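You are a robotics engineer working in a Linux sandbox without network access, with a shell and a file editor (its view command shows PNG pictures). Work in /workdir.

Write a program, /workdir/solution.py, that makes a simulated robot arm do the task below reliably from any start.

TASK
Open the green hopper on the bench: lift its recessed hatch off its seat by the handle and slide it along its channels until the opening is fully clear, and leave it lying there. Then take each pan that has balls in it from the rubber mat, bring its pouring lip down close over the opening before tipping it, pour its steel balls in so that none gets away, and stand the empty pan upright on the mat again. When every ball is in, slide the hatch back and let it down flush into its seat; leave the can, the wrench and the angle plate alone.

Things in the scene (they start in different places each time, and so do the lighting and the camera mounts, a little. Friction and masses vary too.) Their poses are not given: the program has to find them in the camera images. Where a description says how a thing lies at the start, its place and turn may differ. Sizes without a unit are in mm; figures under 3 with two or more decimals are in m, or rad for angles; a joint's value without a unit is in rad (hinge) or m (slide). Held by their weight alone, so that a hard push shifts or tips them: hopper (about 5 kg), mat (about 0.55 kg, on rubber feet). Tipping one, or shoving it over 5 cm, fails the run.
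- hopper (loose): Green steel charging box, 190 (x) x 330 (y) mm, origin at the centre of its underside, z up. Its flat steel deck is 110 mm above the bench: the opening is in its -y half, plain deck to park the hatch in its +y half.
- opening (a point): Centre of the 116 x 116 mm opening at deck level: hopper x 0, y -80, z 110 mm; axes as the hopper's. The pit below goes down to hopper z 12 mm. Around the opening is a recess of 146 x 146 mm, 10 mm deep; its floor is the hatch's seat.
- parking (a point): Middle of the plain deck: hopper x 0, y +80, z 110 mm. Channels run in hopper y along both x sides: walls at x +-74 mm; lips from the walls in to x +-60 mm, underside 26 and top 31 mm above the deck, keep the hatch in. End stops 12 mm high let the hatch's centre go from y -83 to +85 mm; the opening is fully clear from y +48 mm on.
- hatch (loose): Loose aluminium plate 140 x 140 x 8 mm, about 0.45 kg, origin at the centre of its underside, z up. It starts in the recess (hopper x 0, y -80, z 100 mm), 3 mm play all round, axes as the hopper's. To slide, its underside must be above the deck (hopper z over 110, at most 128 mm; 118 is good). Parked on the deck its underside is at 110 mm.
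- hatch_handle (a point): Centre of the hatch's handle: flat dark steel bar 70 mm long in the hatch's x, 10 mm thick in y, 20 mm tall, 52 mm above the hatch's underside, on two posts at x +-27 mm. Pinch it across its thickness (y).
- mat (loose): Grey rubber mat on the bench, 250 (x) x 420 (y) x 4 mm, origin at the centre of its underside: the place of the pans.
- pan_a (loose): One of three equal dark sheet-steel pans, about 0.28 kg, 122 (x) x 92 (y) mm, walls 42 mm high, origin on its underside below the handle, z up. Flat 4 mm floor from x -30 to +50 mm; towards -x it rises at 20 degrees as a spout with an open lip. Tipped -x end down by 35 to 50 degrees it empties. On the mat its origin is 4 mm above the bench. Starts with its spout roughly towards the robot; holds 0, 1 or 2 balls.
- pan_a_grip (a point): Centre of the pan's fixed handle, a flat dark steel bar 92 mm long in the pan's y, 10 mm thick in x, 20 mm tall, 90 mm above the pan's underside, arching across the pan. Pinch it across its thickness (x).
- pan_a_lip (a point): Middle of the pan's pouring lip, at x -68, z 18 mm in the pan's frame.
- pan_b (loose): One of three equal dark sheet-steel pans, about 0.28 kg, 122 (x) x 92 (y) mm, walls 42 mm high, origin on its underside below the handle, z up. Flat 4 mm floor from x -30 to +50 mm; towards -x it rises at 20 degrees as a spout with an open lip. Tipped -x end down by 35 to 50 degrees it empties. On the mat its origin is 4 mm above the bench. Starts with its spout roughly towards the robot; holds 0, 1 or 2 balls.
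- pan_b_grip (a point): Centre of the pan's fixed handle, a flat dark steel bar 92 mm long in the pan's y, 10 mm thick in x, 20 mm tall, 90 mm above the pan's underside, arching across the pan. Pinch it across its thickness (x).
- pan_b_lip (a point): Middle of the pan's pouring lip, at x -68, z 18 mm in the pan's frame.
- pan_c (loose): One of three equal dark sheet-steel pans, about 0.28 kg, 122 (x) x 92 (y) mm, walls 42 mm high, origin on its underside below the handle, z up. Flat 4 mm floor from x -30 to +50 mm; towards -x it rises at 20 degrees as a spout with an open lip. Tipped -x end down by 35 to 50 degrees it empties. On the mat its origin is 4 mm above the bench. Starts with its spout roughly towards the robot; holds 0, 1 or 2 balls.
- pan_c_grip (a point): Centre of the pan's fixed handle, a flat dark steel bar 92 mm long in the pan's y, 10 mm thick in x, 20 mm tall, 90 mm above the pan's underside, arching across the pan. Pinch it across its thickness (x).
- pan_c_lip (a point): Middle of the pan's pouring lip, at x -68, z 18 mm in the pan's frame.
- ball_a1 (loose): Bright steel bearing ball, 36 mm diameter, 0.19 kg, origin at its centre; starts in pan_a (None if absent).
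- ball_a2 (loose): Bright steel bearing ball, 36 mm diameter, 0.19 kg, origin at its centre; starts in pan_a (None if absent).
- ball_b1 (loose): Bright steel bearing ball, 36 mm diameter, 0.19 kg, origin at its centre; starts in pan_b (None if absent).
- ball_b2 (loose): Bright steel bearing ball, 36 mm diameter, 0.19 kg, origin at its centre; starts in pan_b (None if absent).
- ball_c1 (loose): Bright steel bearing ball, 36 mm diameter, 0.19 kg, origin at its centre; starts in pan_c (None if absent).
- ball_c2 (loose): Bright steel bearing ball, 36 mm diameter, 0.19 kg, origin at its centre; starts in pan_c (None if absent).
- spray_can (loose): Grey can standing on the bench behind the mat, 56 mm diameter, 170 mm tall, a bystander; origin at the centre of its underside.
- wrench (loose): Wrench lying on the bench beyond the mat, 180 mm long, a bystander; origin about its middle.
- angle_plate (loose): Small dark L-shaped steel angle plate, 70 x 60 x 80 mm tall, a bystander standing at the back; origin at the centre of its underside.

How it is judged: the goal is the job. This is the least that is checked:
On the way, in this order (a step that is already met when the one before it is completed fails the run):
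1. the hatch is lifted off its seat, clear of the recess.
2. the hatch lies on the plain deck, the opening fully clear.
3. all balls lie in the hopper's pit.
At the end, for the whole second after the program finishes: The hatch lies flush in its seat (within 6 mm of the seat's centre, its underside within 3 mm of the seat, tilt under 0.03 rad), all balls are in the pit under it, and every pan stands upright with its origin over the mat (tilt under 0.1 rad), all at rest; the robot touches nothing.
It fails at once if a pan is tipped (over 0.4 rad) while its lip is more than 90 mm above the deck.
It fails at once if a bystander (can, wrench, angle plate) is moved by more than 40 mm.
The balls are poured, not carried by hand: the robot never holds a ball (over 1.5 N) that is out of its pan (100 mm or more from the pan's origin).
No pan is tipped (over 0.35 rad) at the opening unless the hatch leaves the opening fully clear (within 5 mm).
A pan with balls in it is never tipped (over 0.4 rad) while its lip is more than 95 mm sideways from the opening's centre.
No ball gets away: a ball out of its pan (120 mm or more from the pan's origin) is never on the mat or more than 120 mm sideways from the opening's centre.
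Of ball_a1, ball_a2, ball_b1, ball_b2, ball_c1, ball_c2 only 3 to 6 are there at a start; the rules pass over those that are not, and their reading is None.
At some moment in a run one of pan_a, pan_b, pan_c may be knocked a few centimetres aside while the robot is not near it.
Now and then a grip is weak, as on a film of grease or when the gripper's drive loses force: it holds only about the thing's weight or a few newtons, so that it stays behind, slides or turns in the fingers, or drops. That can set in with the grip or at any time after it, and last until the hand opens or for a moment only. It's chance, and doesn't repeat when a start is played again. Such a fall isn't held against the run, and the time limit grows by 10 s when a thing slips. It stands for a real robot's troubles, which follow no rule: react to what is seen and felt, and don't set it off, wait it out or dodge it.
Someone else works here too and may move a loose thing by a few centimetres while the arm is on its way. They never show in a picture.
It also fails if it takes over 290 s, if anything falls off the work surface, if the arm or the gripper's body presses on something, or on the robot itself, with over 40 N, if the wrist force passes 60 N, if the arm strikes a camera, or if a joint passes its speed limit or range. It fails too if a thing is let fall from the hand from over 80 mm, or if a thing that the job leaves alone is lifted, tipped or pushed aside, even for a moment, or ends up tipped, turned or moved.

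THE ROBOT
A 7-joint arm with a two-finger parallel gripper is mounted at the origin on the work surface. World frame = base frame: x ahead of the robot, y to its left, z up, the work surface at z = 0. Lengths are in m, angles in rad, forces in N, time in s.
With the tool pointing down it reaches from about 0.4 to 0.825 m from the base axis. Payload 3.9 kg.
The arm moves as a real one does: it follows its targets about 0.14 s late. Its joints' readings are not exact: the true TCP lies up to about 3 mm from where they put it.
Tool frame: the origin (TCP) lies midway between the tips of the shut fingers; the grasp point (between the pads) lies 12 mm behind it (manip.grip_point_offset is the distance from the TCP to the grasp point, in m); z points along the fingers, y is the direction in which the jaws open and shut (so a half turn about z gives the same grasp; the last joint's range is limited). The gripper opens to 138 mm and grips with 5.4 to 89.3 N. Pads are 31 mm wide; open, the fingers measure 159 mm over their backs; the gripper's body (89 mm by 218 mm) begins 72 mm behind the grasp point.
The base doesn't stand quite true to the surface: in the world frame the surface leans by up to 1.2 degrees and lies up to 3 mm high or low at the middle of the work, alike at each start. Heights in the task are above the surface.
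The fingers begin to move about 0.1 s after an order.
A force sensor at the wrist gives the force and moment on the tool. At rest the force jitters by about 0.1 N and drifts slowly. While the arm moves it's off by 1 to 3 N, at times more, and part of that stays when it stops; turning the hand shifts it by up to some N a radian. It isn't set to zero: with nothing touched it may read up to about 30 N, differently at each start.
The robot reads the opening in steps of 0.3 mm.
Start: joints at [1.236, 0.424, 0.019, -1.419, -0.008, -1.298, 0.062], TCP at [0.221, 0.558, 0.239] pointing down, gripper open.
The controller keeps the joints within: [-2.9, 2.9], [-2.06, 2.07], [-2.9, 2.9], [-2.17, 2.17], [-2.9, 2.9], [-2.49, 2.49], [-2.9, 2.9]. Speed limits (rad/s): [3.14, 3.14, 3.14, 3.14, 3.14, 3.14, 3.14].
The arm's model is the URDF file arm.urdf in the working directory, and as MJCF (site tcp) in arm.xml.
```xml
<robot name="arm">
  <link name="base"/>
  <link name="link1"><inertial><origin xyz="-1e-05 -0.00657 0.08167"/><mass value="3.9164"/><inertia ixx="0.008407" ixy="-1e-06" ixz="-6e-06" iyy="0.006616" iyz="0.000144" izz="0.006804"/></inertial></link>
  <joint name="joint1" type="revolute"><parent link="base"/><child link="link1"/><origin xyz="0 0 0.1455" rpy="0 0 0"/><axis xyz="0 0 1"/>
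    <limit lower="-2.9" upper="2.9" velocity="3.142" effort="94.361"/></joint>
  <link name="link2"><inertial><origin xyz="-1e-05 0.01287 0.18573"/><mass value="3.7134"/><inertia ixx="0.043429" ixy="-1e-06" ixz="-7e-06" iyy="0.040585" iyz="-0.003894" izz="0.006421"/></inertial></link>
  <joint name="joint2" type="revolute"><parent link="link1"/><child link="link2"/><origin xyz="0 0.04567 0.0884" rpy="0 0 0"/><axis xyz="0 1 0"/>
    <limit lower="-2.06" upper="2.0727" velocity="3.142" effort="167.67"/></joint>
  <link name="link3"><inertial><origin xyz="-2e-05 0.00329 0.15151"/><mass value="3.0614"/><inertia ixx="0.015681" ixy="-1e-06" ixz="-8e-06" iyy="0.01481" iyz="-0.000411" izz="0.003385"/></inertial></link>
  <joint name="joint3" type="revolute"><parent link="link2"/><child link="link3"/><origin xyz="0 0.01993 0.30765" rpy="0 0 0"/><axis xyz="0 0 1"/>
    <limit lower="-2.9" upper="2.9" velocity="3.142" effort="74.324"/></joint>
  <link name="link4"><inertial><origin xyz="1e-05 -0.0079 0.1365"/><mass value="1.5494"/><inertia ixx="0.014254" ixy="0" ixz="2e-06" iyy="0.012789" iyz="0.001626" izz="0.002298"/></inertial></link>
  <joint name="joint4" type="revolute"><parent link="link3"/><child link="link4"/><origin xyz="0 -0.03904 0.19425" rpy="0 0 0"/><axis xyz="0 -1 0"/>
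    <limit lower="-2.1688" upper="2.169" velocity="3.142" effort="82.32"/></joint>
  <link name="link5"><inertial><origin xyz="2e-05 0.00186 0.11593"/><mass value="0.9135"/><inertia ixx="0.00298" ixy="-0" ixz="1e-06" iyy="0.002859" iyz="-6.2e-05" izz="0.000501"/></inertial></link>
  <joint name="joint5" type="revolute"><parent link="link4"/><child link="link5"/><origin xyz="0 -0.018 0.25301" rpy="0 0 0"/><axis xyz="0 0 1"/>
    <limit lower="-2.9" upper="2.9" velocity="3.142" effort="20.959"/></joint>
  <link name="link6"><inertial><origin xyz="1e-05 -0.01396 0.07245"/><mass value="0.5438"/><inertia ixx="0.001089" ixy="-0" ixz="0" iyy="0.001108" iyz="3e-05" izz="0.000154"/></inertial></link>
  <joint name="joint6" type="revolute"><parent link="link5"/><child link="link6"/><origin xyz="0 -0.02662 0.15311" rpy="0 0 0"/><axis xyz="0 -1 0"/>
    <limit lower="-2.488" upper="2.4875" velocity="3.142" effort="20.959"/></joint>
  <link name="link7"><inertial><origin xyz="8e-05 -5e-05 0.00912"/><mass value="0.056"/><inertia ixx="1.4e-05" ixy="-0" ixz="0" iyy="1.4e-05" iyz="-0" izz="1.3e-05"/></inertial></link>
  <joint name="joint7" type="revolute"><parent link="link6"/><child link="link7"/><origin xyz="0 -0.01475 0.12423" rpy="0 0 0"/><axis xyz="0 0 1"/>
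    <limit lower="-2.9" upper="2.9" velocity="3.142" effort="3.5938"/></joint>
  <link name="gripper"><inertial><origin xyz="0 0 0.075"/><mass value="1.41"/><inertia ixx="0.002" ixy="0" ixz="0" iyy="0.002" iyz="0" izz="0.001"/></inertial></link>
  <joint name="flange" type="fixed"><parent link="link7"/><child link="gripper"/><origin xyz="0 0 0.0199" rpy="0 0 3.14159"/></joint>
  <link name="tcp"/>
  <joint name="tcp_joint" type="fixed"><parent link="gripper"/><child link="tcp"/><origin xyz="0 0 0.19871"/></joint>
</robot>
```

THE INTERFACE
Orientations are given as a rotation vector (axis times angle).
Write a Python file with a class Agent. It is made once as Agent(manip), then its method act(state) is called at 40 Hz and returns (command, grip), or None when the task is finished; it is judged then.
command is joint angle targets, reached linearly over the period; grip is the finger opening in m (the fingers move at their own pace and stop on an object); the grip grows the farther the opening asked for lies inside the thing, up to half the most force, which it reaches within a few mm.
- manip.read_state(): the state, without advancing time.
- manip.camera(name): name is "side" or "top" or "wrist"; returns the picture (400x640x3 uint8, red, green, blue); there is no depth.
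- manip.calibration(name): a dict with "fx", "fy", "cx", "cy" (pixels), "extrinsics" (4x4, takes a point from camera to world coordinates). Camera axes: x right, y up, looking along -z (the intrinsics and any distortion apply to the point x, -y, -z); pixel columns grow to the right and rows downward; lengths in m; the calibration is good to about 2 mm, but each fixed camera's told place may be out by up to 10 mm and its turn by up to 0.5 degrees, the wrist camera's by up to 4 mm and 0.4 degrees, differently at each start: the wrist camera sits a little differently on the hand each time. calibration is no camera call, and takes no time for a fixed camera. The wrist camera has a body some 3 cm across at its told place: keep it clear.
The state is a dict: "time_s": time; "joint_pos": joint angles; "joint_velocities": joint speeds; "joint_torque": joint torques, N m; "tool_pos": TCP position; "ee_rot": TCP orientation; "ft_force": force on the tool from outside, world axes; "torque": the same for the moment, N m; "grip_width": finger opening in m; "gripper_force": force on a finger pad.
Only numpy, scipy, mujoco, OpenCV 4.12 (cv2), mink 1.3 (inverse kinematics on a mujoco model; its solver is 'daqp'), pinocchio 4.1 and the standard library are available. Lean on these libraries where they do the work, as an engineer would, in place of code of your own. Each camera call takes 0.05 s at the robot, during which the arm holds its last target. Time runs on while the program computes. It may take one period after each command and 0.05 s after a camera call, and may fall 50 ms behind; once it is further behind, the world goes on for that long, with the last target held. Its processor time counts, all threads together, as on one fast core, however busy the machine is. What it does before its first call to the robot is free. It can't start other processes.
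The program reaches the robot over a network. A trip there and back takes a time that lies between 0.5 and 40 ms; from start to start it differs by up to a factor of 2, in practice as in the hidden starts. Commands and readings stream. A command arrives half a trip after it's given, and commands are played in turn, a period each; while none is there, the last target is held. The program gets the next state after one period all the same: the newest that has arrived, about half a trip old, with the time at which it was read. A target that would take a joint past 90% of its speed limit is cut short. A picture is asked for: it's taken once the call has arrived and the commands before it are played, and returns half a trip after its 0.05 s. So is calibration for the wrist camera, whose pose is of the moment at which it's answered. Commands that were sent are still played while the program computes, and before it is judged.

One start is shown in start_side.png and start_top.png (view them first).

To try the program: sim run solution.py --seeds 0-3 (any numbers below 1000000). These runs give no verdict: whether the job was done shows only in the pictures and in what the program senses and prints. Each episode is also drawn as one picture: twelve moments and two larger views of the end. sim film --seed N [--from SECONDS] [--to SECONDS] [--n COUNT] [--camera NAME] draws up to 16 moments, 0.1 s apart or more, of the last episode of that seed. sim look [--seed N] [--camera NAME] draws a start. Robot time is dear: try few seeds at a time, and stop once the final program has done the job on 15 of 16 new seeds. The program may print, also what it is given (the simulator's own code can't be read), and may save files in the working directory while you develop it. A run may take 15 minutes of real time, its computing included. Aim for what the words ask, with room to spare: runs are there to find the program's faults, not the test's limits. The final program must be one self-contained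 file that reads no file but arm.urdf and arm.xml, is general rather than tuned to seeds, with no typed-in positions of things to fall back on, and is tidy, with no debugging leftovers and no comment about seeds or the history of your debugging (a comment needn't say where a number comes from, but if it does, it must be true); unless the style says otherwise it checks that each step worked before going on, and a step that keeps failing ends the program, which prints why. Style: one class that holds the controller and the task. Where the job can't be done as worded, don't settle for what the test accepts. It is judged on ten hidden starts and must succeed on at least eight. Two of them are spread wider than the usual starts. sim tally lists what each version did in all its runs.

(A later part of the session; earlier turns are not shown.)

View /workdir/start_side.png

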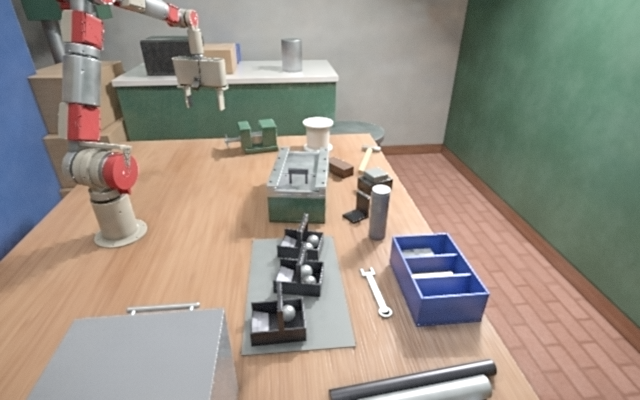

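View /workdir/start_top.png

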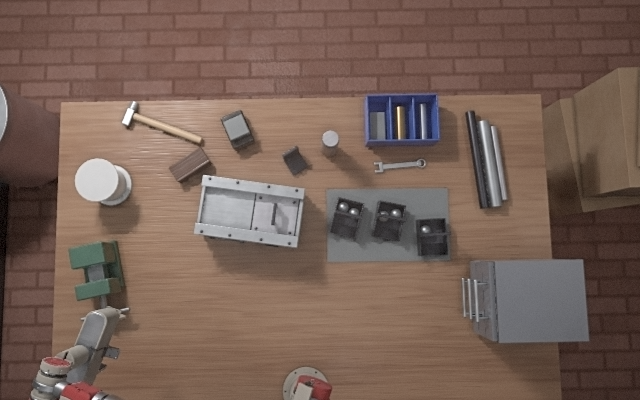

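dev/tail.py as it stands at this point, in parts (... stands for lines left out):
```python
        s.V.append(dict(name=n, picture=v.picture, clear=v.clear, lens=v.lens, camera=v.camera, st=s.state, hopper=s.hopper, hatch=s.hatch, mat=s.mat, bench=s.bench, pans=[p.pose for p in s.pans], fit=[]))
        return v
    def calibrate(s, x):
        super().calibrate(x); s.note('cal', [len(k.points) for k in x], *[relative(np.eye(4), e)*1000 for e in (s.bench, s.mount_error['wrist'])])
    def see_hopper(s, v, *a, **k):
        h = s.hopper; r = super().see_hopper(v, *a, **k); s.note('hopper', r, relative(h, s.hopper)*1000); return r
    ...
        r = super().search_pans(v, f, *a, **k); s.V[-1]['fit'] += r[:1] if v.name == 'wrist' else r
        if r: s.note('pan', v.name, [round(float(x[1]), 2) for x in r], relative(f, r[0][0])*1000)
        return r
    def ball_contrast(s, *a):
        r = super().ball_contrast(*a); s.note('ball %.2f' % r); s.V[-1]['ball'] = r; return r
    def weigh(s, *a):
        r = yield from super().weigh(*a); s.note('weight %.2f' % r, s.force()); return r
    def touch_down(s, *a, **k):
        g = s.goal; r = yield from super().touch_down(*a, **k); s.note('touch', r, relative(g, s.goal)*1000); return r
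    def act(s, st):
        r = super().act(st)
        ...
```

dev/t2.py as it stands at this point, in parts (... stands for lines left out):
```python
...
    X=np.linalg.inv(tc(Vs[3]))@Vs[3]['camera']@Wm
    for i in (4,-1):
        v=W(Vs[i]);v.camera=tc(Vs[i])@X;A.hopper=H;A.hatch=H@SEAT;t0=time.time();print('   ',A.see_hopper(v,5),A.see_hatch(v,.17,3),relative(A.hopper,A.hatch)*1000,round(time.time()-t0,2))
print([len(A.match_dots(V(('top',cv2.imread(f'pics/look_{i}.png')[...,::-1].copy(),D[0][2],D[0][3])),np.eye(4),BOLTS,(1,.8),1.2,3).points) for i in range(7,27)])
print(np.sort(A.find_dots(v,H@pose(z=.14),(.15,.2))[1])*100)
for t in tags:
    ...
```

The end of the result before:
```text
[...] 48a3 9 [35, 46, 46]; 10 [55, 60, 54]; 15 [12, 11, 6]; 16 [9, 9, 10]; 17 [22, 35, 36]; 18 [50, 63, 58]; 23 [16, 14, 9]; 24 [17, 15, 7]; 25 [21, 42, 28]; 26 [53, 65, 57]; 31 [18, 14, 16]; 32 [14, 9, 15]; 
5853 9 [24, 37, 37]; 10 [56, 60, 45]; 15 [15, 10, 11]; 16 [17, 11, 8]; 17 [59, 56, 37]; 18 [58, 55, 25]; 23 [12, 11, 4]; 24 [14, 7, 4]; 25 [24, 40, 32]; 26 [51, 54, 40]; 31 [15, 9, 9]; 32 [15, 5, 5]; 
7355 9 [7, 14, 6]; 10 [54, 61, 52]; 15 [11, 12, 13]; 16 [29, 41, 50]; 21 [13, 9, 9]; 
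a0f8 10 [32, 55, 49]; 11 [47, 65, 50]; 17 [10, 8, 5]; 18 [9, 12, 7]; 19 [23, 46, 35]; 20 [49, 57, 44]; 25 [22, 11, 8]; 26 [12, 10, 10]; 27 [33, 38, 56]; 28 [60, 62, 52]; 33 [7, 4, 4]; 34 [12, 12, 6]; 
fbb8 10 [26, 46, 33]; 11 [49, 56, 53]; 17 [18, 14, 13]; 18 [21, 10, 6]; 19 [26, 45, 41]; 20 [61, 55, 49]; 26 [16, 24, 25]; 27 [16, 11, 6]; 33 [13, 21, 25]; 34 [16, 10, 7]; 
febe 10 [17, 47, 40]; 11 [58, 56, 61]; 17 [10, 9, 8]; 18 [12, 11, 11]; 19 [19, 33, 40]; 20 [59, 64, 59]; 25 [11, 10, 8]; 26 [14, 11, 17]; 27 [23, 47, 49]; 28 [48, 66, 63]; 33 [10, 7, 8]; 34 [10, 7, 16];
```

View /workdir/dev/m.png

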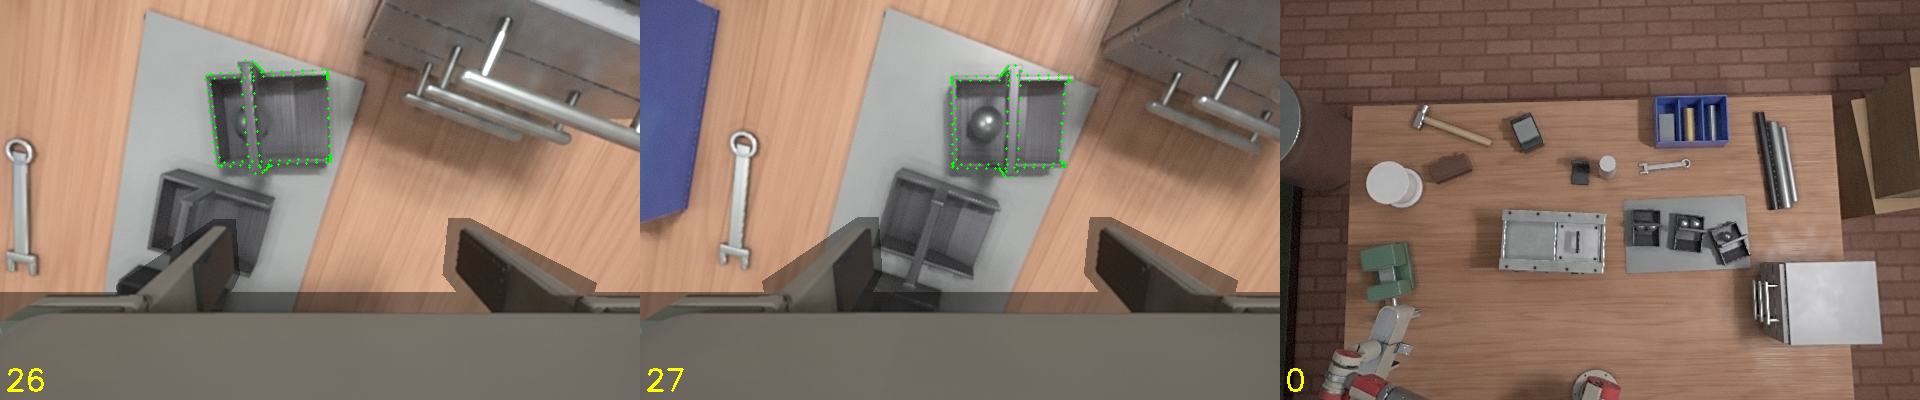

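```bash
cd /workdir; cat > dev/t3.py <<'E'
from off import *
np.set_printoptions(precision=1)
for t in '5853 febe fbb8'.split():
    T,Vs=load(t);tc=lambda d:pose(*d['st']['tool_pos'],*d['st']['ee_rot'])
    X=np.linalg.inv(tc(Vs[3]))@Vs[3]['camera']
    for i in [1,2,3,4,len(Vs)-1]:
        v=W(Vs[i]);dx=relative(tc(Vs[i])@X,v.camera)*1000
        if i>3:v.camera=tc(Vs[i])@X
        s=A.match_dots(v,Vs[5]['hopper'],BOLTS,(.08,.08),.4,5)
        if not s: continue
        r=least_squares(lambda x:(A.project(v,s.pose@pose(*x),s.points)-s.pixels).ravel(),np.zeros(6))
        print(t,i,relative(np.eye(4),s.pose@pose(*r.x)@pose(z=.1425))*1000,'%.2f'%r.fun.std(),dx,v.st['joint_velocities']*1000,v.st['joint_pos']*10)
(a,b),(c,d)=[(k['extrinsics'][:3,3],k['extrinsics'][:3,:3]@[(u[0]-k['cx'])/k['fx'],-(u[1]-k['cy'])/k['fy'],-1]) for k,u in((D[0][2],(478,281)),(D[1][2],(194,309)))];t=np.linalg.lstsq(np.c_[b,-d],c-a)[0];print('handle',1000*(a+b*t[0]),1000*(c+d*t[1]))
for t in '1fd7 48a3 5853 7355 a0f8 fbb8 febe'.split(): print([relative(np.eye(4),p)[[0,1,5]]*1000 for p in load(t)[1][5]['pans']])
E
python3 dev/t3.py
```

```text
5853 1 [ 551.3  322.1  141.3   -1.4  -14.5 -103.9] 0.04 [  8.5   1.3   0.1  -0.1   0.8 -14.4] [-91.2   4.7  -7.7 -11.6  -1.8   2.4  18.2] [  7.8   3.8   0.1 -13.5   0.  -14.1   1.6]
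5853 2 [544.6 328.2 140.9  -4.   -6.5 -93.8] 0.05 [-0.2  0.2 -0.  -0.2 -0.2  0.2] [ 0.2 -0.2 -0.8  1.3 -0.7 -1.6 -0.5] [  7.    6.3   0.   -9.6  -0.  -15.5  23.8]
5853 3 [547.  326.8 141.1  -4.9 -13.4 -95. ] 0.05 [-0.  0.  0. -0. -0.  0.] [-1.2 -5.8 -1.  -7.6 -0.5  1.8  1.7] [  5.    3.2  -0.  -14.5   0.  -13.8   5.9]
5853 4 [546.8 325.6 141.3  -5.6 -12.4 -96.7] 0.06 [-4.8  0.1 -0.4 -2.4  5.6  6. ] [  6.6   1.9   7.3   1.2  15.9   6.7 -10.2] [  5.6   2.5  -0.  -16.5  -0.3 -12.2   6.7]
5853 39 [547.6 324.6 141.4  -5.3 -13.8 -97. ] 0.08 [-4.9 -0.4 -0.7 -3.3  4.1  6.5] [  0.5  -0.3  54.3 -12.7   2.   -2.7  18.2] [  5.6   2.5  -0.  -16.5  -0.2 -12.2   6.7]
febe 1 [566.5 239.6 139.7  -0.9  -5.2 139.7] 0.05 [ 4.3 -0.2 -0.5 -0.7  1.7 -7. ] [-61.7  18.8  -2.4   0.4 -21.9   0.1  10.5] [  6.3   2.4   0.1 -15.5   0.  -13.5  -2.3]
febe 2 [566.9 244.7 139.9  -3.4  -9.2 145.3] 0.07 [-0.   0.3 -0.  -0.1 -0.1 -0. ] [-0.  -0.9  0.8 -1.1 -1.4  0.3 -0.5] [  6.1   4.9  -0.  -11.9  -0.  -14.6  20.5]
febe 3 [565.1 243.7 140.6   0.1 -12.1 144.9] 0.05 [ 0. -0.  0.  0. -0.  0.] [-0.2 -6.9 -0.1 -7.7  0.2  1.7 -1.1] [  3.2   3.4  -0.  -14.2  -0.  -13.9   1.7]
febe 4 [565.  243.1 141.1   1.5  -6.3 144.3] 0.09 [-1.1  1.7 -0.3  2.2 -4.7  4. ] [ 7.3  1.5 -0.6 -0.5 -0.4  7.   2.1] [  3.3   2.7  -0.  -16.2   0.  -12.4   1.8]
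febe 42 [564.9 243.2 140.9   0.  -11.4 144.7] 0.14 [-0.7  1.6 -0.5  1.4 -4.7  3.5] [-1.2 -0.4 -1.  -6.9  1.  -1.1 -0.5] [  3.3   2.7   0.  -16.2  -0.  -12.4   1.8]
fbb8 1 [ 468.   156.2  141.     0.3   -4.2 -128.1] 0.09 [-0.4  0.3  0.1  0.4 -0.4  0.7] [-0.5 -0.2  7.8 -0.8 -2.9  5.8 -1.2] [  6.2   0.5  -0.  -17.7   0.  -13.2   0.5]
fbb8 2 [ 470.1  152.   141.3    1.4   -9.9 -129.1] 0.08 [-0.2  0.5  0.3  0.2  0.2 -0.6] [ 1.1  0.7 -7.5  3.5 -1.5 -5.  -0.1] [  5.7   2.8   0.  -15.   -0.  -13.6  22.7]
fbb8 3 [ 470.1  155.5  142.4    2.6   -6.3 -129. ] 0.04 [ 0. -0.  0.  0. -0. -0.] [-0.4 -6.  -0.1 -7.   0.5  1.2  0.9] [  2.2   0.7  -0.  -17.5  -0.  -13.2   3.5]
fbb8 4 [ 469.7  155.3  142.2    1.7   -8.4 -128.9] 0.10 [-0.3 -1.6 -1.1  3.  -9.4 -1.2] [-12.5   0.5   0.5  -3.7  -0.3  -0.7   0.6] [  2.7   0.1   0.  -19.2  -0.  -12.    3.9]
handle [ 376.1 -532.4  188.7] [ 361.8 -535.5  190.2]
[array([ 548.6, -178.3,  -65.9]), array([ 527.9, -321.7, -150.7]), array([ 497. , -452.2,  316.5])]
[array([ 466.1, -144.2,  296. ]), array([ 477.5, -295.8,  351.4]), array([ 495.5, -424.9,  345.1])]
[array([491.9,  48.1,  61.4]), array([ 519.3, -106.3,  -36.9]), array([ 489. , -247.3,  -15.8])]
[array([ 587.1, -155.2,   -4.4]), array([ 545.2, -294.9,   47. ]), array([ 549.4, -422.9,  243. ])]
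[array([ 517.9,  -86.1, -190.7]), array([ 553.5, -227.5,   16. ]), array([ 516.2, -356.7, -296.4])]
[array([ 501.1, -149.5, -212.6]), array([ 487.6, -291.5,  258.1]), array([ 456.8, -444.2,  -52.8])]
[array([ 519.2, -103.7, -102.8]), array([ 494.6, -245.8, -168.1]), array([ 521.1, -387.1,  -21.8])]
```

```bash
cd /workdir; cat > dev/e5.py <<'E'
from ed import Ed
e=Ed()
e.sub('[-0.055, 0.055], [0.009]','[-0.055, 0.055], [0.0098]')
e.sub('PAN_SEEN = 0.35','PAN_SEEN = 0.38')
e.sub('BALL_SEEN = 0.3  # least contrast','BALL_SEEN = 0.33  # least roundness')
e.sub('TRAVEL_HEIGHT = 0.25\n','''BODY_HALF = np.array([0.0445, 0.109])  # the gripper's body, in the tool's x and y
TRAVEL_HEIGHT = 0.25  # of the empty hand
CAN_HEIGHT = 0.17
CARRY_HEIGHT = CAN_HEIGHT + 0.015  # of a pan's underside
''')
e.sub('pose(0, -0.01, 0.162,','pose(0, -0.005, CARRY_HEIGHT,')
e.sub('''        self.goal = self.tcp()
        self.jaws''','''        self.goal = self.last_hold = self.tcp()
        self.camera_offset = relative(self.goal, manip.calibration("wrist")["extrinsics"])[:2]
        self.jaws''')
e.sub('''        self.force_zero = np.array(self.state["ft_force"])
''','''        self.force_zero = np.array(self.state["ft_force"])
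        self.load = 0.0
''')
e.sub('''        self.mount_error = {"top": np.eye(4), "wrist": np.eye(4)}
''','''        self.mount_error = {}
''')
e.sub('@ self.mount_error[name])','@ self.mount_error.get(name, np.eye(4)))')
e.sub('''        try:
            return next''','''        if self.holding():
            self.last_hold = self.tcp()
        try:
            return next''')
e.meth('job','''
    def job(self):
        start = self.goal
        for _ in range(TRIES):
            fault = yield from self.survey()
            if not fault:
                break
            self.say(fault)
            yield from self.move(start)
        else:
            raise RuntimeError(fault)
        for _ in range(TRIES):
            yield from self.shift_hatch(PARKING, "parked")
            for pan in self.pans:
                yield from self.empty_pan(pan)
            if (yield from self.inspect_pans()):
                break
        else:
            raise RuntimeError("the pans do not stay on the mat")
        yield from self.shift_hatch(SEAT, "flush in its seat")
        if not (yield from self.inspect_pans()):
            for pan in self.pans:
                yield from self.empty_pan(pan)
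            yield from self.shift_hatch(SEAT, "flush in its seat")
        self.say("done")
''')
e.sub('''        for _ in range(TRIES):
            yield from self.shift_hatch(PARKING, "parked")
            for pan in self.pans:
                yield from self.empty_pan(pan)
            if (yield from self.inspect_pans()):
                break
        else:
            raise RuntimeError("the pans do not stay on the mat")
        yield from self.shift_hatch(SEAT, "flush in its seat")
        if not (yield from self.inspect_pans()):
            for pan in self.pans:
                yield from self.empty_pan(pan)
            yield from self.shift_hatch(SEAT, "flush in its seat")
        self.say("done")
''','''        yield from self.shift_hatch(PARKING, "parked")
        waiting = self.pans
        for _ in range(TRIES):
            for pan in waiting:
                yield from self.empty_pan(pan)
            yield from self.shift_hatch(SEAT, "flush in its seat")
            yield from self.look_down_on(self.hopper @ pose(0, PARKING[1, 3], TRAVEL_HEIGHT))
            self.glance_at_mat(self.pans)
            waiting = [pan for pan in self.pans if not self.on_mat(pan.glimpse)]
            if not waiting:
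                self.say("done")
                return
        raise RuntimeError("the pans do not stay on the mat")
''')
e.meth('survey','''
    def survey(self):
        """Find everything and calibrate the cameras on the hopper's bolts; returns a fault or None."""
        self.mount_error = {}
        top = self.take_view("top")
        sightings = [self.match_dots(top, np.eye(4), BOLTS, reach=(0.9, 0.7), turn=1.2, least=6)]
        if not sightings[0]:
            return "the top camera does not show the hopper"
        self.hopper = sightings[0].pose
        for x, y, turn in [(-0.03, 0.1, 0.7), (0, 0.03, -np.pi / 2), (0.04, -0.08, 0)]:
            view = yield from self.look_down_on(self.hopper @ pose(x, y, 0.29, rz=turn))
            sightings.append(self.match_dots(view, self.hopper, BOLTS, (0.08, 0.08), 0.4, least=4))
        sightings = [seen for seen in sightings if seen]
        if len(sightings) < 3:
            return "the wrist camera does not show the hopper"
        if self.calibrate(sightings) > 0.7:
            return "the views of the hopper do not agree"
        self.hatch = self.hopper @ SEAT
        top.camera = top.camera @ self.mount_error["top"]
        self.mat = self.find_mat(top)
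        self.bystanders = self.find_bystanders(top)
        places = sorted(self.find_pans(top), key=lambda place: spacing(self.hopper, place))
        if len(places) < 3:
            return f"the top camera shows {len(places)} of the 3 pans"
        self.pans = [SimpleNamespace(name=f"pan {i + 1}", pose=place, glimpse=place,
                                     dropped=False, weighed_empty=False, regripped=False)
                     for i, place in enumerate(places)]
        return None
''')
e.sub('def blend(','''def spacing(frame, other):
    """Distance between two origins in the first frame's xy plane."""
    return np.linalg.norm(relative(frame, other)[:2])


def blend(''')
e.sub('self.hopper = self.hatch = self.mat = None','self.hopper = self.hatch = self.mat = self.bystanders = None')
e.meth('shift_hatch','''
    def shift_hatch(self, place, wording):
        """Bring the hatch to `place` in the hopper's frame, until a look from above confirms it."""
        allowed = [0.0045, 0.0045, 0.003, 0.04] if place is SEAT else [0.008, 0.006, 0.005, 0.1]
        for tries_left in range(TRIES, -1, -1):
            along = relative(self.hopper, self.hatch)[1]
            view = yield from self.look_down_on(self.hopper @ pose(0, along, TRAVEL_HEIGHT))
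            if not (self.see_hopper(view, least=4) and self.see_hatch(view, reach=0.17, least=3)):
                self.say("the hopper or the hatch is not in view")
                self.hatch = self.hopper @ blend(SEAT, PARKING, tries_left / TRIES)
            elif np.all(np.abs(relative(self.hopper @ place, self.hatch)[:4]) < allowed):
                self.say(f"the hatch is {wording}")
                return
            elif tries_left and (yield from self.grasp(self.hatch_level(), self.track_hatch, HATCH_GRASP)):
                lowest = self.raised(self.goal, SEAT[2, 3] - relative(self.hopper, self.hatch)[2] - 0.005)
                if not (yield from self.slide_hatch(place)):
                    self.say("the hatch slipped or caught")
                yield from self.touch_down(relative(self.goal, lowest)[2], speed=0.009)
                yield from self.let_go()
        raise RuntimeError(f"the hatch is not {wording} after {TRIES} tries")
''')
e.meth('carry_hatch','''
    def slide_hatch(self, place):
        """Lift the gripped hatch and line it up over `place`; False if it slips or catches."""
        x, _, z = relative(self.hopper, self.hatch)[:3]
        in_hand = np.linalg.inv(self.goal) @ self.hopper @ pose(x, relative(self.hopper, self.goal)[1], z)

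        def guide(target, speed):
            arrived = yield from self.move(target, speed, comply=True,
                                           stop=lambda: self.pushing(18), brake=self.slipping)
            self.hatch = self.goal @ in_hand
            return arrived and (yield from self.weigh()) > 2.5

        if not (yield from guide(self.raised(self.goal, SLIDE_Z - z), 0.02)):
            return False
        over = pose(0, place[1, 3], SLIDE_Z)
        for _ in range(3):
            if not (yield from guide(self.hopper @ over @ np.linalg.inv(in_hand), 0.07)):
                return False
            if self.track_hatch() is None:
                break
            x, y, _, _, _, turn = relative(self.hopper @ over, self.hatch)
            if max(abs(x), abs(y)) + 0.07 * abs(turn) < 0.0012:
                break
            in_hand = np.linalg.inv(self.goal) @ self.hopper @ over @ pose(x, y, rz=turn)
        return True
''')
e.meth('empty_pan','''
    def empty_pan(self, pan):
        """Work on a pan until it is seen standing empty on the mat."""
        offsets = itertools.cycle([0, 0.02, 0, -0.02])
        offset = next(offsets)
        for tries_left in range(TRIES, -1, -1):
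            loaded = yield from self.inspect_pan(pan)
            if not loaded and self.on_mat(pan.pose):
                self.say(f"{pan.name} stands empty on the mat")
                return
            if not tries_left:
                break
            if loaded and not self.hatch_parked():
                yield from self.shift_hatch(PARKING, "parked")
            elif (yield from self.grasp(pan.pose, lambda: self.track_pan(pan), self.pan_grasp(pan, offset))):
                yield from self.carry_pan(pan, loaded)
                yield from self.let_go()
            else:
                offset = next(offsets)
        raise RuntimeError(f"{pan.name} is not empty and on the mat after {TRIES} tries")

    def pan_grasp(self, pan, offset):
        """A grasp `offset` along the handle; higher if the gripper's body might meet the can."""
        hand = pose(y=offset) @ PAN_GRASP
        around = np.abs(apply(np.linalg.inv(pan.pose @ hand), self.bystanders)[:, :2])
        return pose(z=0.011) @ hand if np.all(around < BODY_HALF + 0.015, axis=1).any() else hand
''')
e.meth('carry_pan','''
    def carry_pan(self, pan, loaded):
        """Lift the gripped pan, pour it out if it is loaded, and stand it on the mat."""
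        _, y, z = relative(pan.pose, self.goal)[:3]
        hand = pose(0, y, z - PAN_GRASP[2, 3]) @ PAN_GRASP
        landing = self.goal
        lifted = ((yield from self.move(self.raised(self.goal, 0.015), 0.025,
                                        stop=lambda: self.pushing(22), brake=self.slipping))
                  and (yield from self.weigh()) > 1.5
                  and (yield from self.move(self.level(pan.pose, CARRY_HEIGHT) @ hand, 0.22, **self.guards())))
        if lifted:
            if loaded and not (yield from self.deliver(pan, hand)):
                self.say(f"pouring {pan.name} was broken off")
            pan.pose = self.free_place(pan)
            landing = pan.pose @ hand
            for _ in range(TRIES):
                above = self.level(pan.pose, CARRY_HEIGHT) @ hand
                if self.empty_handed() or (yield from self.swing(above, (0.2, 1), brake=self.empty_handed,
                                                                 stop=lambda: self.pushing(18))):
                    break
                yield from self.move(self.raised(self.goal, 0.02), 0.04)
            else:
                raise RuntimeError(f"the way back to the mat is blocked for {pan.name}")
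        else:
            self.say(f"{pan.name} did not come up firmly")
        if self.holding() and relative(self.goal, landing)[2] > 0.03:
            yield from self.move(self.raised(landing, 0.026), 0.14,
                                 stop=lambda: self.force()[2] > 4, brake=self.empty_handed)
        if self.holding():
            yield from self.touch_down(relative(self.goal, landing)[2] + 0.012, speed=0.014)
        pan.dropped = self.empty_handed() or relative(self.goal, landing)[2] > 0.012
        if pan.dropped:
            self.say(f"{pan.name} slipped or did not reach the mat")
            pan.pose = self.last_hold @ np.linalg.inv(hand)
        pan.glimpse = pan.pose

    def deliver(self, pan, hand):
        """Take the lifted pan to the hopper and pour it out; False if that is not safe."""
        full = self.load
        if not (yield from self.swing(self.hopper @ POUR_READY @ hand, (0, 0.8), **self.guards())):
            return False
        if (yield from self.weigh()) < 1.5:
            return False
        view = self.take_view("wrist")
        if not self.see_hopper(view, least=3):
            return False
        self.see_hatch(view, reach=0.06, least=2)
        if not pan.regripped and self.shifted_in_hand(view, hand):
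            self.say(f"{pan.name} has shifted in the fingers")
            pan.regripped = True
            return False
        if not (self.hatch_parked() and (yield from self.pour(hand))):
            return False
        left = yield from self.weigh()
        self.say(f"{pan.name} poured: {full:.1f} N before, {left:.1f} N after")
        pan.weighed_empty = full - left < 0.8 and left < 4.2
        self.glance_at_mat([other for other in self.pans if other is not pan])
        return True
''')
e.meth('pour','''
    def pour(self, hand):
        """Lower the lip over the opening, tip the pan about it, and come back level."""
        def tipped(share):
            angle = ease(share) * POUR_ANGLE
            lip_height = DECK_Z + 0.04 - 0.02 * ease(angle / np.radians(35))
            lip = self.hopper @ pose(0, -0.068, lip_height, rz=np.pi / 2) @ pose(ry=-angle)
            return lip @ np.linalg.inv(PAN_LIP) @ hand

        poured = ((yield from self.move(tipped(0), 0.07, **self.guards()))
                  and (yield from self.follow(tipped, 3.2, **self.guards()))
                  and (yield from self.hold(0.4, **self.guards())))
        if self.holding():
            start, ready = self.goal, self.hopper @ POUR_READY @ hand
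            yield from self.follow(lambda share: blend(start, ready, ease(share)), 2.0,
                                   stop=lambda: self.pushing(25))
        return poured
''')
e.meth('visit_pan','''
    def inspect_pan(self, pan):
        """Measure a pan's pose and say whether it holds a ball, looking from both sides of its handle."""
        if spacing(pan.pose, pan.glimpse) > 0.015:
            pan.pose = pan.glimpse
        for side in (0.04, -0.07):
            for _ in range(TRIES):
                if pan.dropped:
                    yield from self.find_dropped(pan)
                expected = pan.pose
                above = self.level(expected, relative(self.bench, expected)[2] + 0.2)
                view = yield from self.look_down_on(above @ pose(side, rz=-np.pi / 2))
                pan.dropped = not self.see_pan(view, pan)
                if not pan.dropped and spacing(expected, pan.pose) < 0.025:
                    break
            else:
                raise RuntimeError(f"{pan.name} is nowhere to be seen with its handle up")
            if not pan.weighed_empty and self.ball_score(view, pan.pose) > BALL_SEEN:
                return True
        return False

    def find_dropped(self, pan):
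        """Look for a pan around where it left the hand: on the bench, on other things, or leaning."""
        below = self.level(pan.pose, 0)
        x, y = relative(self.bench, below)[:2]
        views = []
        for side in (0.05, -0.05):
            views.append((yield from self.look_down_on(self.bench @ pose(x, y + side, 0.31, rz=-np.pi / 2))))
        span = np.arange(-0.13, 0.131, 0.007)
        others = [other.pose for other in self.pans if other is not pan]
        fits = [self.fit_pan_freely(views, place)
                for height in (MAT_THICKNESS, 0.05, DECK_Z - 0.01, DECK_Z + 0.025)
                for place, _ in self.search_pans(views[0], self.raised(below, height), grid(span, span, [0]),
                                                 np.arange(-1.2, 1.21, 0.12), 2, others)]
        place, score = max(fits, key=lambda fit: fit[1])
        upright = self.level(place, MAT_THICKNESS)
        lean = relative(upright, place)
        if score > 0.25:
            pan.pose = upright if lean[2] < 0.012 and np.linalg.norm(lean[3:]) < 0.12 else place
''')
e.meth('inspect_pans','')
e.meth('opening_clear','''
    def hatch_parked(self):
        """Whether the hatch leaves the opening clear, and its handle leaves room for a pan."""
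        return relative(self.hopper @ PARKING, self.hatch)[1] > -0.01
''')
e.sub('DECK_Z, SLIDE_Z, OPENING_CLEAR_Y = 0.110, 0.119, 0.048','DECK_Z, SLIDE_Z = 0.110, 0.119')
e.meth('on_mat','''
    def on_mat(self, place):
        return bool(np.all(np.abs(relative(self.mat, place)[:5]) < [*(MAT_HALF - 0.02), 0.01, 0.08, 0.08]))
''')
e.meth('free_place','''
    def free_place(self, pan):
        """The place on the mat nearest to where the pan stood that leaves room around it."""
        x, y, _, _, _, turn = relative(self.mat, pan.pose)
        rim = np.vstack([PAN_RIM, self.sample_edges(list(zip(PAN_RIM, np.roll(PAN_RIM, 1, 0))), 0.01)[0]])
        others = np.vstack([apply(np.linalg.inv(self.mat) @ place, rim) for other in self.pans
                            if other is not pan for place in (other.pose, other.glimpse)])
        spots = grid(np.arange(-0.06, 0.021, 0.005), np.arange(-0.155, 0.156, 0.005), [0])
        options = []
        for angle in np.clip(turn, -0.4, 0.4) * np.array([1, 0.5, 0]):
            local = (others - spots[:, None]) @ pose(rz=angle)[:3, :3]
            gap = np.maximum(PAN_RIM[0] - local, local - PAN_RIM[2])[..., :2].max(2).min(1)
            costs = (np.hypot(spots[:, 0] - x, spots[:, 1] - y) + 0.02 * abs(angle)
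                     + 20 * np.maximum(0.02 - gap, 0))
            options.append((costs.min(), self.mat @ pose(*spots[costs.argmin()], rz=angle)))
        return min(options, key=lambda option: option[0])[1]
''')
e.meth('grasp','''
    def grasp(self, thing, track, hand):
        """Pinch the handle of the thing at pose `thing`; `track` measures that pose anew."""
        self.jaws = JAWS_READY
        if (yield from self.straddle(thing, track, hand)):
            self.tare()
            for jaws in np.r_[np.linspace(JAWS_READY, 0.024, 12), np.linspace(0.024, 0, 24)]:
                self.jaws = jaws
                yield from self.hold(PERIOD, comply=True)
            yield from self.hold(0.3, comply=True)
            if not self.slipping():
                return True
            self.say("the grip is not firm")
        yield from self.let_go()
        return False

    def straddle(self, thing, track, hand):
        """Bring the open fingers down on both sides of the handle, following it if it moves."""
        def blocked():
            return self.pushing(10)

        def moved(expected):
            return spacing(expected, thing) + 0.05 * abs(relative(expected, thing)[5]) > 0.01

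        back = pose(z=-0.045)
        self.tare()
        for _ in range(TRIES):
            for final in (False, True):
                expected = thing
                if final:
                    arrived = yield from self.creep(thing @ hand, 0.028, stop=blocked)
                else:
                    arrived = yield from self.move(thing @ hand @ back, 0.22, stop=blocked)
                if not arrived:
                    self.say("the way to the handle is blocked")
                    return False
                yield from self.settle()
                thing = track()
                if thing is None:
                    self.say("the handle is out of sight")
                    return False
                if moved(expected):
                    self.say("the handle has moved")
                    yield from self.move(expected @ hand @ back, 0.1)
                    break
                if final:
                    return True
        return False
''')
e.meth('touch_down','''
    def touch_down(self, depth, speed):
        """Lower by at most `depth`, until what is in the hand rests on something."""
        yield from self.creep(self.raised(self.goal, -depth), speed, stop=lambda: self.force()[2] > 1.0)
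''')
e.meth('let_go','''
    def let_go(self):
        for jaws in np.linspace(self.state["grip_width"], max(self.jaws, 0.05), 16):
            self.jaws = jaws
            yield from self.hold(PERIOD)
        yield from self.hold(0.25)
        yield from self.move(self.goal @ pose(z=-0.05), 0.12)
''')
e.meth('gripping','''
    def holding(self):
        return self.jaws == 0 and self.state["grip_width"] > BAR_THICKNESS / 2

    def empty_handed(self):
        return not self.holding()

    def slipping(self):
        """Whether the pinch has lost its force or no longer lies flat on the bar."""
        return self.state["gripper_force"] < 20 or abs(self.state["grip_width"] - BAR_THICKNESS) > 0.003

    def guards(self):
        """What ends a move with a pan in the hand."""
        return {"stop": lambda: self.pushing(14), "brake": self.slipping}
''')
e.sub('np.linalg.norm(self.force()) > limit','np.linalg.norm(self.force() + [0, 0, self.load]) > limit')
e.meth('tare','''
    def tare(self):
        self.force_zero, self.load = np.mean(self.forces, 0), 0.0
''')
e.meth('weigh','''
    def weigh(self):
        yield from self.settle()
        self.load = -self.force(samples=6)[2]
        return self.load
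''')
e.sub('maxlen=8','maxlen=6')
e.meth('at_height','''
    def level(self, frame, height):
        """The frame made level and put at a height above the bench."""
        local = np.linalg.inv(self.bench) @ frame
        return self.bench @ pose(*local[:2, 3], height, rz=np.arctan2(local[1, 0], local[0, 0]))
''')
e.meth('look_down_on','''
    def look_down_on(self, frame):
        """The wrist camera's view from over the frame's origin, with the TCP at the origin's height."""
        target = frame @ pose(rx=np.pi) @ pose(*-self.camera_offset)
        rise = TRAVEL_HEIGHT - relative(self.bench, self.goal)[2]
        if spacing(self.goal, target) > 0.2 and rise > 0.01:
            yield from self.move(self.raised(self.goal, rise))
        self.jaws = JAWS_WIDE
        yield from self.move(target)
        yield from self.settle()
        return self.take_view("wrist")
''')
e.meth('move','''
    def move(self, target, speed=0.4, **guards):
        start = self.goal
        distance, angle = np.linalg.norm(relative(start, target).reshape(2, 3), axis=1)
        duration = max(1.875 * distance / speed, 2.6 * np.sqrt(distance), 1.2 * angle, 0.3)
        return (yield from self.follow(lambda share: blend(start, target, ease(share)), duration, **guards))

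    def creep(self, target, speed, **guards):
        start = self.goal
        duration = np.linalg.norm(relative(start, target)[:3]) / speed
        return (yield from self.follow(lambda share: blend(start, target, share), duration, **guards))
''')
e.sub('turning, stop):','turning, **guards):')
e.sub('self.follow(path, duration, stop))','self.follow(path, duration, **guards))')
e.meth('hold','''
    def hold(self, duration, **guards):
        start = self.goal
        return (yield from self.follow(lambda share: start, duration, **guards))

    def settle(self):
        """Wait until the arm stands still: joint friction keeps it creeping after a move."""
        yield from self.hold(0.15)
        recent = deque(maxlen=8)
        for _ in range(60):
            yield from self.hold(PERIOD)
            recent.append(self.state["joint_pos"])
            if (len(recent) == recent.maxlen and np.ptp(recent, axis=0).max() < 0.001
                    and np.abs(recent[-1] - self.arm.q).max() < 0.004):
                return
''')
e.meth('follow','''
    def follow(self, path, duration, stop=None, brake=None, comply=False):
        """Lead the TCP along path(0..1); False if a guard ended the move.

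        `stop` ends it at once, `brake` slows it to a halt, and `comply` yields to side forces.
        """
        share, pace, give = 0.0, 1.0, np.zeros(2)
        while share < 1 and pace > 0:
            if stop and stop():
                self.goal = self.tcp()
                return False
            if pace < 1 or (brake and brake()):
                pace -= PERIOD / 0.5
            if comply:
                side = self.force()[:2]
                give += 0.00025 * PERIOD * (side - np.clip(side, -2.5, 2.5))
            share = min(share + pace * PERIOD / max(duration, PERIOD), 1.0)
            self.goal = pose(*give) @ path(share)
            self.tcp_task.set_target(mink.SE3.from_matrix(self.goal))
            velocity = mink.solve_ik(self.arm, [self.tcp_task, self.elbow_task], PERIOD, "daqp",
                                     damping=1e-5, limits=self.limits)
            self.arm.integrate_inplace(velocity, PERIOD)
            yield self.arm.q, float(self.jaws)
        return pace == 1
''')
e.sub('''to all sightings of the bolts."""''','''to the sightings; returns the misfit."""''')
e.sub('''        self.hopper, self.mount_error = unpack(least_squares(errors, np.zeros(18), loss="soft_l1").x)
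''','''        fit = least_squares(errors, np.zeros(play.size), loss="soft_l1")
        self.hopper, self.mount_error = unpack(fit.x)
''')
e.sub('''        self.bench = self.hopper @ pose(x, y, rz=turn)
''','''        self.bench = self.hopper @ pose(x, y, rz=turn)
        return 0.3 * fit.fun[play.size:].std()
''')
e.meth('track_hatch','''
    def track_hatch(self):
        view = self.take_view("wrist")
        self.see_hopper(view, least=3)
        return self.hatch_level() if self.see_hatch(view, reach=0.06, least=2) else None

    def hatch_level(self):
        """Pose of a hatch that lies square in the channels and has its handle where this one's is."""
        x, y, z = apply(np.linalg.inv(self.hopper) @ self.hatch, [0, 0, HATCH_HANDLE_Z])
        return self.hopper @ pose(x, y, z - HATCH_HANDLE_Z)
''')
e.sub('HATCH_GRASP = pose(z=0.038,','HATCH_HANDLE_Z = 0.052\nHATCH_GRASP = pose(z=HATCH_HANDLE_Z - 0.014,')
e.meth('outline_score','''
    def outline_score(self, view, slopes, place, outline, steps=np.zeros((1, 3))):
        """How well the outline lies on the picture's edges after each step in the pan's frame.

        A step is a shift, which may be followed by a rotation vector.
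        """
        points, normals, signed = outline
        if steps.shape[1] == 6:
            points = points @ Rotation.from_rotvec(-steps[:, 3:]).as_matrix()
        pixels = self.project(view, place, steps[:, None, :3] + points)
        across = sum(self.read(slopes[n], pixels) * normals[:, n] for n in range(2))
        return np.where(signed, across, 0.7 * np.abs(across)).mean(1)
''')
e.sub('''spots, turns, count):
        """The best `count` pan poses and their scores, from the given spots and turns in `frame`."""
''','''spots, turns, count, others=()):
        """The best `count` pan poses with scores, from spots and turns in `frame` away from `others`."""
        for other in others:
            spots = spots[np.linalg.norm(spots[:, :2] - relative(frame, other)[:2], axis=1) > 0.045]
''')
e.sub('''    def find_pans(self, view):''','''    def fit_pan_freely(self, views, place):
        """Refine all six freedoms of a pan's pose on several views; returns the pose and its score."""
        for blur, reach in [(2.0, 1.0), (1.0, 0.3)]:
            sights = [(view, self.slopes(view, blur), place, self.pan_outline(view, place, 0.012))
                      for view in views]
            limits = reach * np.array([0.035, 0.035, 0.03, 0.6, 0.6, 0.25])
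            best = differential_evolution(
                lambda steps: -np.mean([self.outline_score(*sight, steps.T) for sight in sights], 0),
                np.c_[-limits, limits], popsize=20, maxiter=35, recombination=0.9, polish=False,
                vectorized=True, updating="deferred")
            place = place @ pose(*best.x)
        return place, -best.fun

    def shifted_in_hand(self, view, hand):
        """Whether the held pan is clearly seen to have slid or turned between the pads."""
        place = self.tcp() @ np.linalg.inv(hand)
        y, z, roll = grid(np.arange(-0.012, 0.0121, 0.002), np.arange(-0.024, 0.0061, 0.003),
                          np.arange(-0.4, 0.41, 0.04)).T
        pivot, zero = hand[2, 3] + self.manip.grip_point_offset, np.zeros_like(y)
        steps = np.c_[zero, y + pivot * np.sin(roll), z + pivot * (1 - np.cos(roll)), roll, zero, zero]
        slopes, outline = self.slopes(view, 1.3), self.pan_outline(view, place, 0.01)
        scores = np.max([self.outline_score(view, slopes, place @ pose(x), outline, steps)
                         for x in (-0.0015, 0, 0.0015)], 0)
        in_place = (z > -0.01) & (np.abs(roll) < 0.1)
        return scores.max() > scores[in_place].max() + 0.04

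    def find_pans(self, view):''')
e.sub('import least_squares,','import differential_evolution, least_squares,')
e.sub('self.apart(place, places):','all(spacing(place, other) > 0.08 for other in places):')
e.meth('apart','')
e.meth('update_pans','''
    def glance_at_mat(self, pans):
        """Note where the top camera now shows the mat and these pans."""
        view = self.take_view("top")
        mat = self.find_mat(view)
        if 0.012 < spacing(self.mat, mat) < 0.08:
            self.mat = mat
        places = self.find_pans(view)
        for pan in pans:
            pan.glimpse = next((place for place in places if spacing(pan.pose, place) < 0.07), pan.pose)
''')
e.meth('see_pan','''
    def see_pan(self, view, pan):
        span = np.arange(-0.065, 0.066, 0.005)
        others = [other.pose for other in self.pans if other is not pan]
        place, score = self.search_pans(view, pan.pose, grid(span, span, [0]),
                                        np.arange(-0.7, 0.71, 0.1), 2, others)[0]
        if score > PAN_SEEN:
            pan.pose = pan.glimpse = place
        return score > PAN_SEEN
''')
e.meth('ball_contrast','''
    def ball_score(self, view, place):
        """How surely some spot in a pan is brighter than every side of it, as a steel ball's top is."""
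        flat = self.flatten(view, view.shade, place @ pose(0.002, 0, 0.022), (0.052, 0.045), 0.001)
        sides = self.ring_scores(-cv2.GaussianBlur(flat, (0, 0), 1.5), radius=8, width=3, faint=0.03)
        return sides.min(0)[12:-12, 12:-12].max()

    def find_bystanders(self, view):
        """Points at the can's height wherever something bulky and grey stands near the mat."""
        step, half, plane = 0.004, MAT_HALF + 0.2, self.level(self.mat, CAN_HEIGHT)
        grey = (self.greyness(view) > 0.4).astype(np.uint8)
        self.fill_hull(grey, self.project(view, self.hopper, HOPPER_CORNERS), 0)
        self.fill_hull(grey, self.project(view, self.mat, grid(*np.c_[-MAT_HALF, MAT_HALF], [0])), 0)
        bulky = cv2.morphologyEx(self.flatten(view, grey, plane, half, step), cv2.MORPH_OPEN,
                                 cv2.getStructuringElement(cv2.MORPH_ELLIPSE, (11, 11)))
        rows, columns = np.nonzero(bulky)
        return apply(plane, np.c_[columns * step - half[0], rows * step - half[1], 0 * rows])
''')
e.t=e.t.replace('edges, spacing)','edges, pitch)').replace('/ spacing)','/ pitch)').replace('place, spacing):','place, pitch):').replace('PAN_EDGES, spacing)','PAN_EDGES, pitch)').replace('), spacing), signed','), pitch), signed')
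e.save()
E
python3 dev/e5.py
python3 - <<'E'
t=open('/workdir/dev/tail.py').read()
t=t.replace("super().calibrate(x); s.note('cal',","r = super().calibrate(x); s.note('cal %.2f' % r,").replace("s.mount_error['wrist'])])","s.mount_error['wrist'])]); return r").replace('ball_contrast','ball_score')
t=t.replace("    def act(s","""    def shifted_in_hand(s, v, h):
        r = super().shifted_in_hand(v, h); s.V[-1]['hand'] = h; s.note('shifted', r, h[:3,3]*1000); return r
    def fit_pan_freely(s, *a):
        r = super().fit_pan_freely(*a); s.V[-1].setdefault('free', []).append(r); s.note('free %.2f' % r[1], relative(s.bench, r[0])*1000); return r
    def act(s""")
open('/workdir/dev/tail.py','w').write(t)
E
cat > dev/t4.py <<'E'
from off import *
np.set_printoptions(precision=0);m.grip_point_offset=.0115
I=[]
for t in '1fd7 48a3 5853 7355 a0f8 fbb8 febe'.split():
    T,Vs=load(t)
    for i,d in enumerate(Vs[:34]):
        if d['name']=='wrist' and d['st']['grip_width']<.012 and d['st']['tool_pos'][2]>.2:
            v=W(d);t0=time.time();piv=pose(z=.088)
            print(t,i,[int(A.shifted_in_hand(v,h@PAN_GRASP)) for h in (np.eye(4),pose(z=-.016),piv@pose(rx=.25)@np.linalg.inv(piv),piv@pose(rx=-.25)@np.linalg.inv(piv))],round((time.time()-t0)/4,2))
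    k=[i for i,d in enumerate(Vs) if 'ball' in d][:2];vs=[W(Vs[i]) for i in k];P=Vs[k[0]]['fit'][0][0]
    if t!='7355':
      for dd in (pose(),pose(0,.012,.01,.35,0,0),pose(.015,0,-.015,0,-.45,.1)):
        t0=time.time();p,s=A.fit_pan_freely(vs,P@dd);print('   free',relative(P,p)*1000,'%.2f %.2f'%(s,time.time()-t0))
for i in [1,2,3,4]+list(range(7,27)):
    v=V(('top',cv2.imread(f'pics/look_{i}.png')[...,::-1].copy(),D[0][2],D[0][3]));A.bench=np.eye(4)
    A.hopper=A.match_dots(v,np.eye(4),BOLTS,(.9,.7),1.2,6).pose;A.mat=A.find_mat(v);im=big(v,1)
    for p in A.project(v,np.eye(4),A.find_bystanders(v)).round().astype(int): im[p[1],p[0],2]=255
    I.append(im[110:310,200:520])
mont(I,6)
E
python3 dev/t4.py
```

View /workdir/dev/m.png

```text
1fd7 14 [0, 1, 1, 0] 0.29
1fd7 22 [0, 1, 1, 0] 0.29
   free [ 0.  4. -6. 44. 38. -8.] 0.42 0.36
   free [  0.   4.  -6.  42.  35. -12.] 0.42 0.39
   free [ 0.  4. -7. 41. 36. -5.] 0.43 0.41
48a3 13 [0, 1, 1, 0] 0.3
48a3 21 [0, 1, 1, 0] 0.28
48a3 29 [1, 1, 1, 0] 0.26
   free [  0.  -1.   1. -15.  14. -15.] 0.42 0.43
   free [  0.  -1.   1. -10.  19. -16.] 0.42 0.42
   free [  0.  -0.  -1.  11.  22. -14.] 0.42 0.43
5853 13 [1, 0, 0, 0] 0.28
5853 21 [0, 1, 0, 0] 0.24
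5853 29 [0, 1, 0, 0] 0.28
   free [ -1.  -1.  -5. -17.  49.  -3.] 0.43 0.34
   free [-1. -0. -5. -1. 46.  4.] 0.42 0.44
   free [ -2.  -1. -11.  -3.  45.   8.] 0.42 0.36
7355 13 [0, 1, 1, 0] 0.22
7355 19 [0, 1, 1, 0] 0.19
a0f8 14 [0, 1, 0, 0] 0.18
a0f8 23 [1, 1, 0, 0] 0.16
a0f8 31 [0, 0, 0, 0] 0.21
   free [-0. -0. -1. -1.  6. -4.] 0.48 0.23
   free [-0.  0. -0. -5.  2. -7.] 0.48 0.22
   free [ 17.   5. -34. 103. -70.  43.] 0.34 0.18
fbb8 15 [0, 0, 0, 1] 0.21
fbb8 24 [0, 0, 1, 1] 0.25
fbb8 31 [0, 0, 1, 1] 0.23
   free [ -3.   7.  -4. 178.  41. -25.] 0.43 0.23
   free [ -2.   1.  -5.   8.  34. -13.] 0.42 0.26
   free [  11.   -1.  -17.    3. -207.  -36.] 0.39 0.20
febe 14 [1, 1, 1, 0] 0.14
febe 23 [1, 1, 1, 0] 0.14
febe 31 [1, 1, 1, 0] 0.14
   free [-1.  1.  4.  6. 40.  4.] 0.41 0.23
   free [-1.  0.  3. -9. 35.  2.] 0.41 0.24
   free [-1.  1.  4.  2. 34.  3.] 0.42 0.22
```

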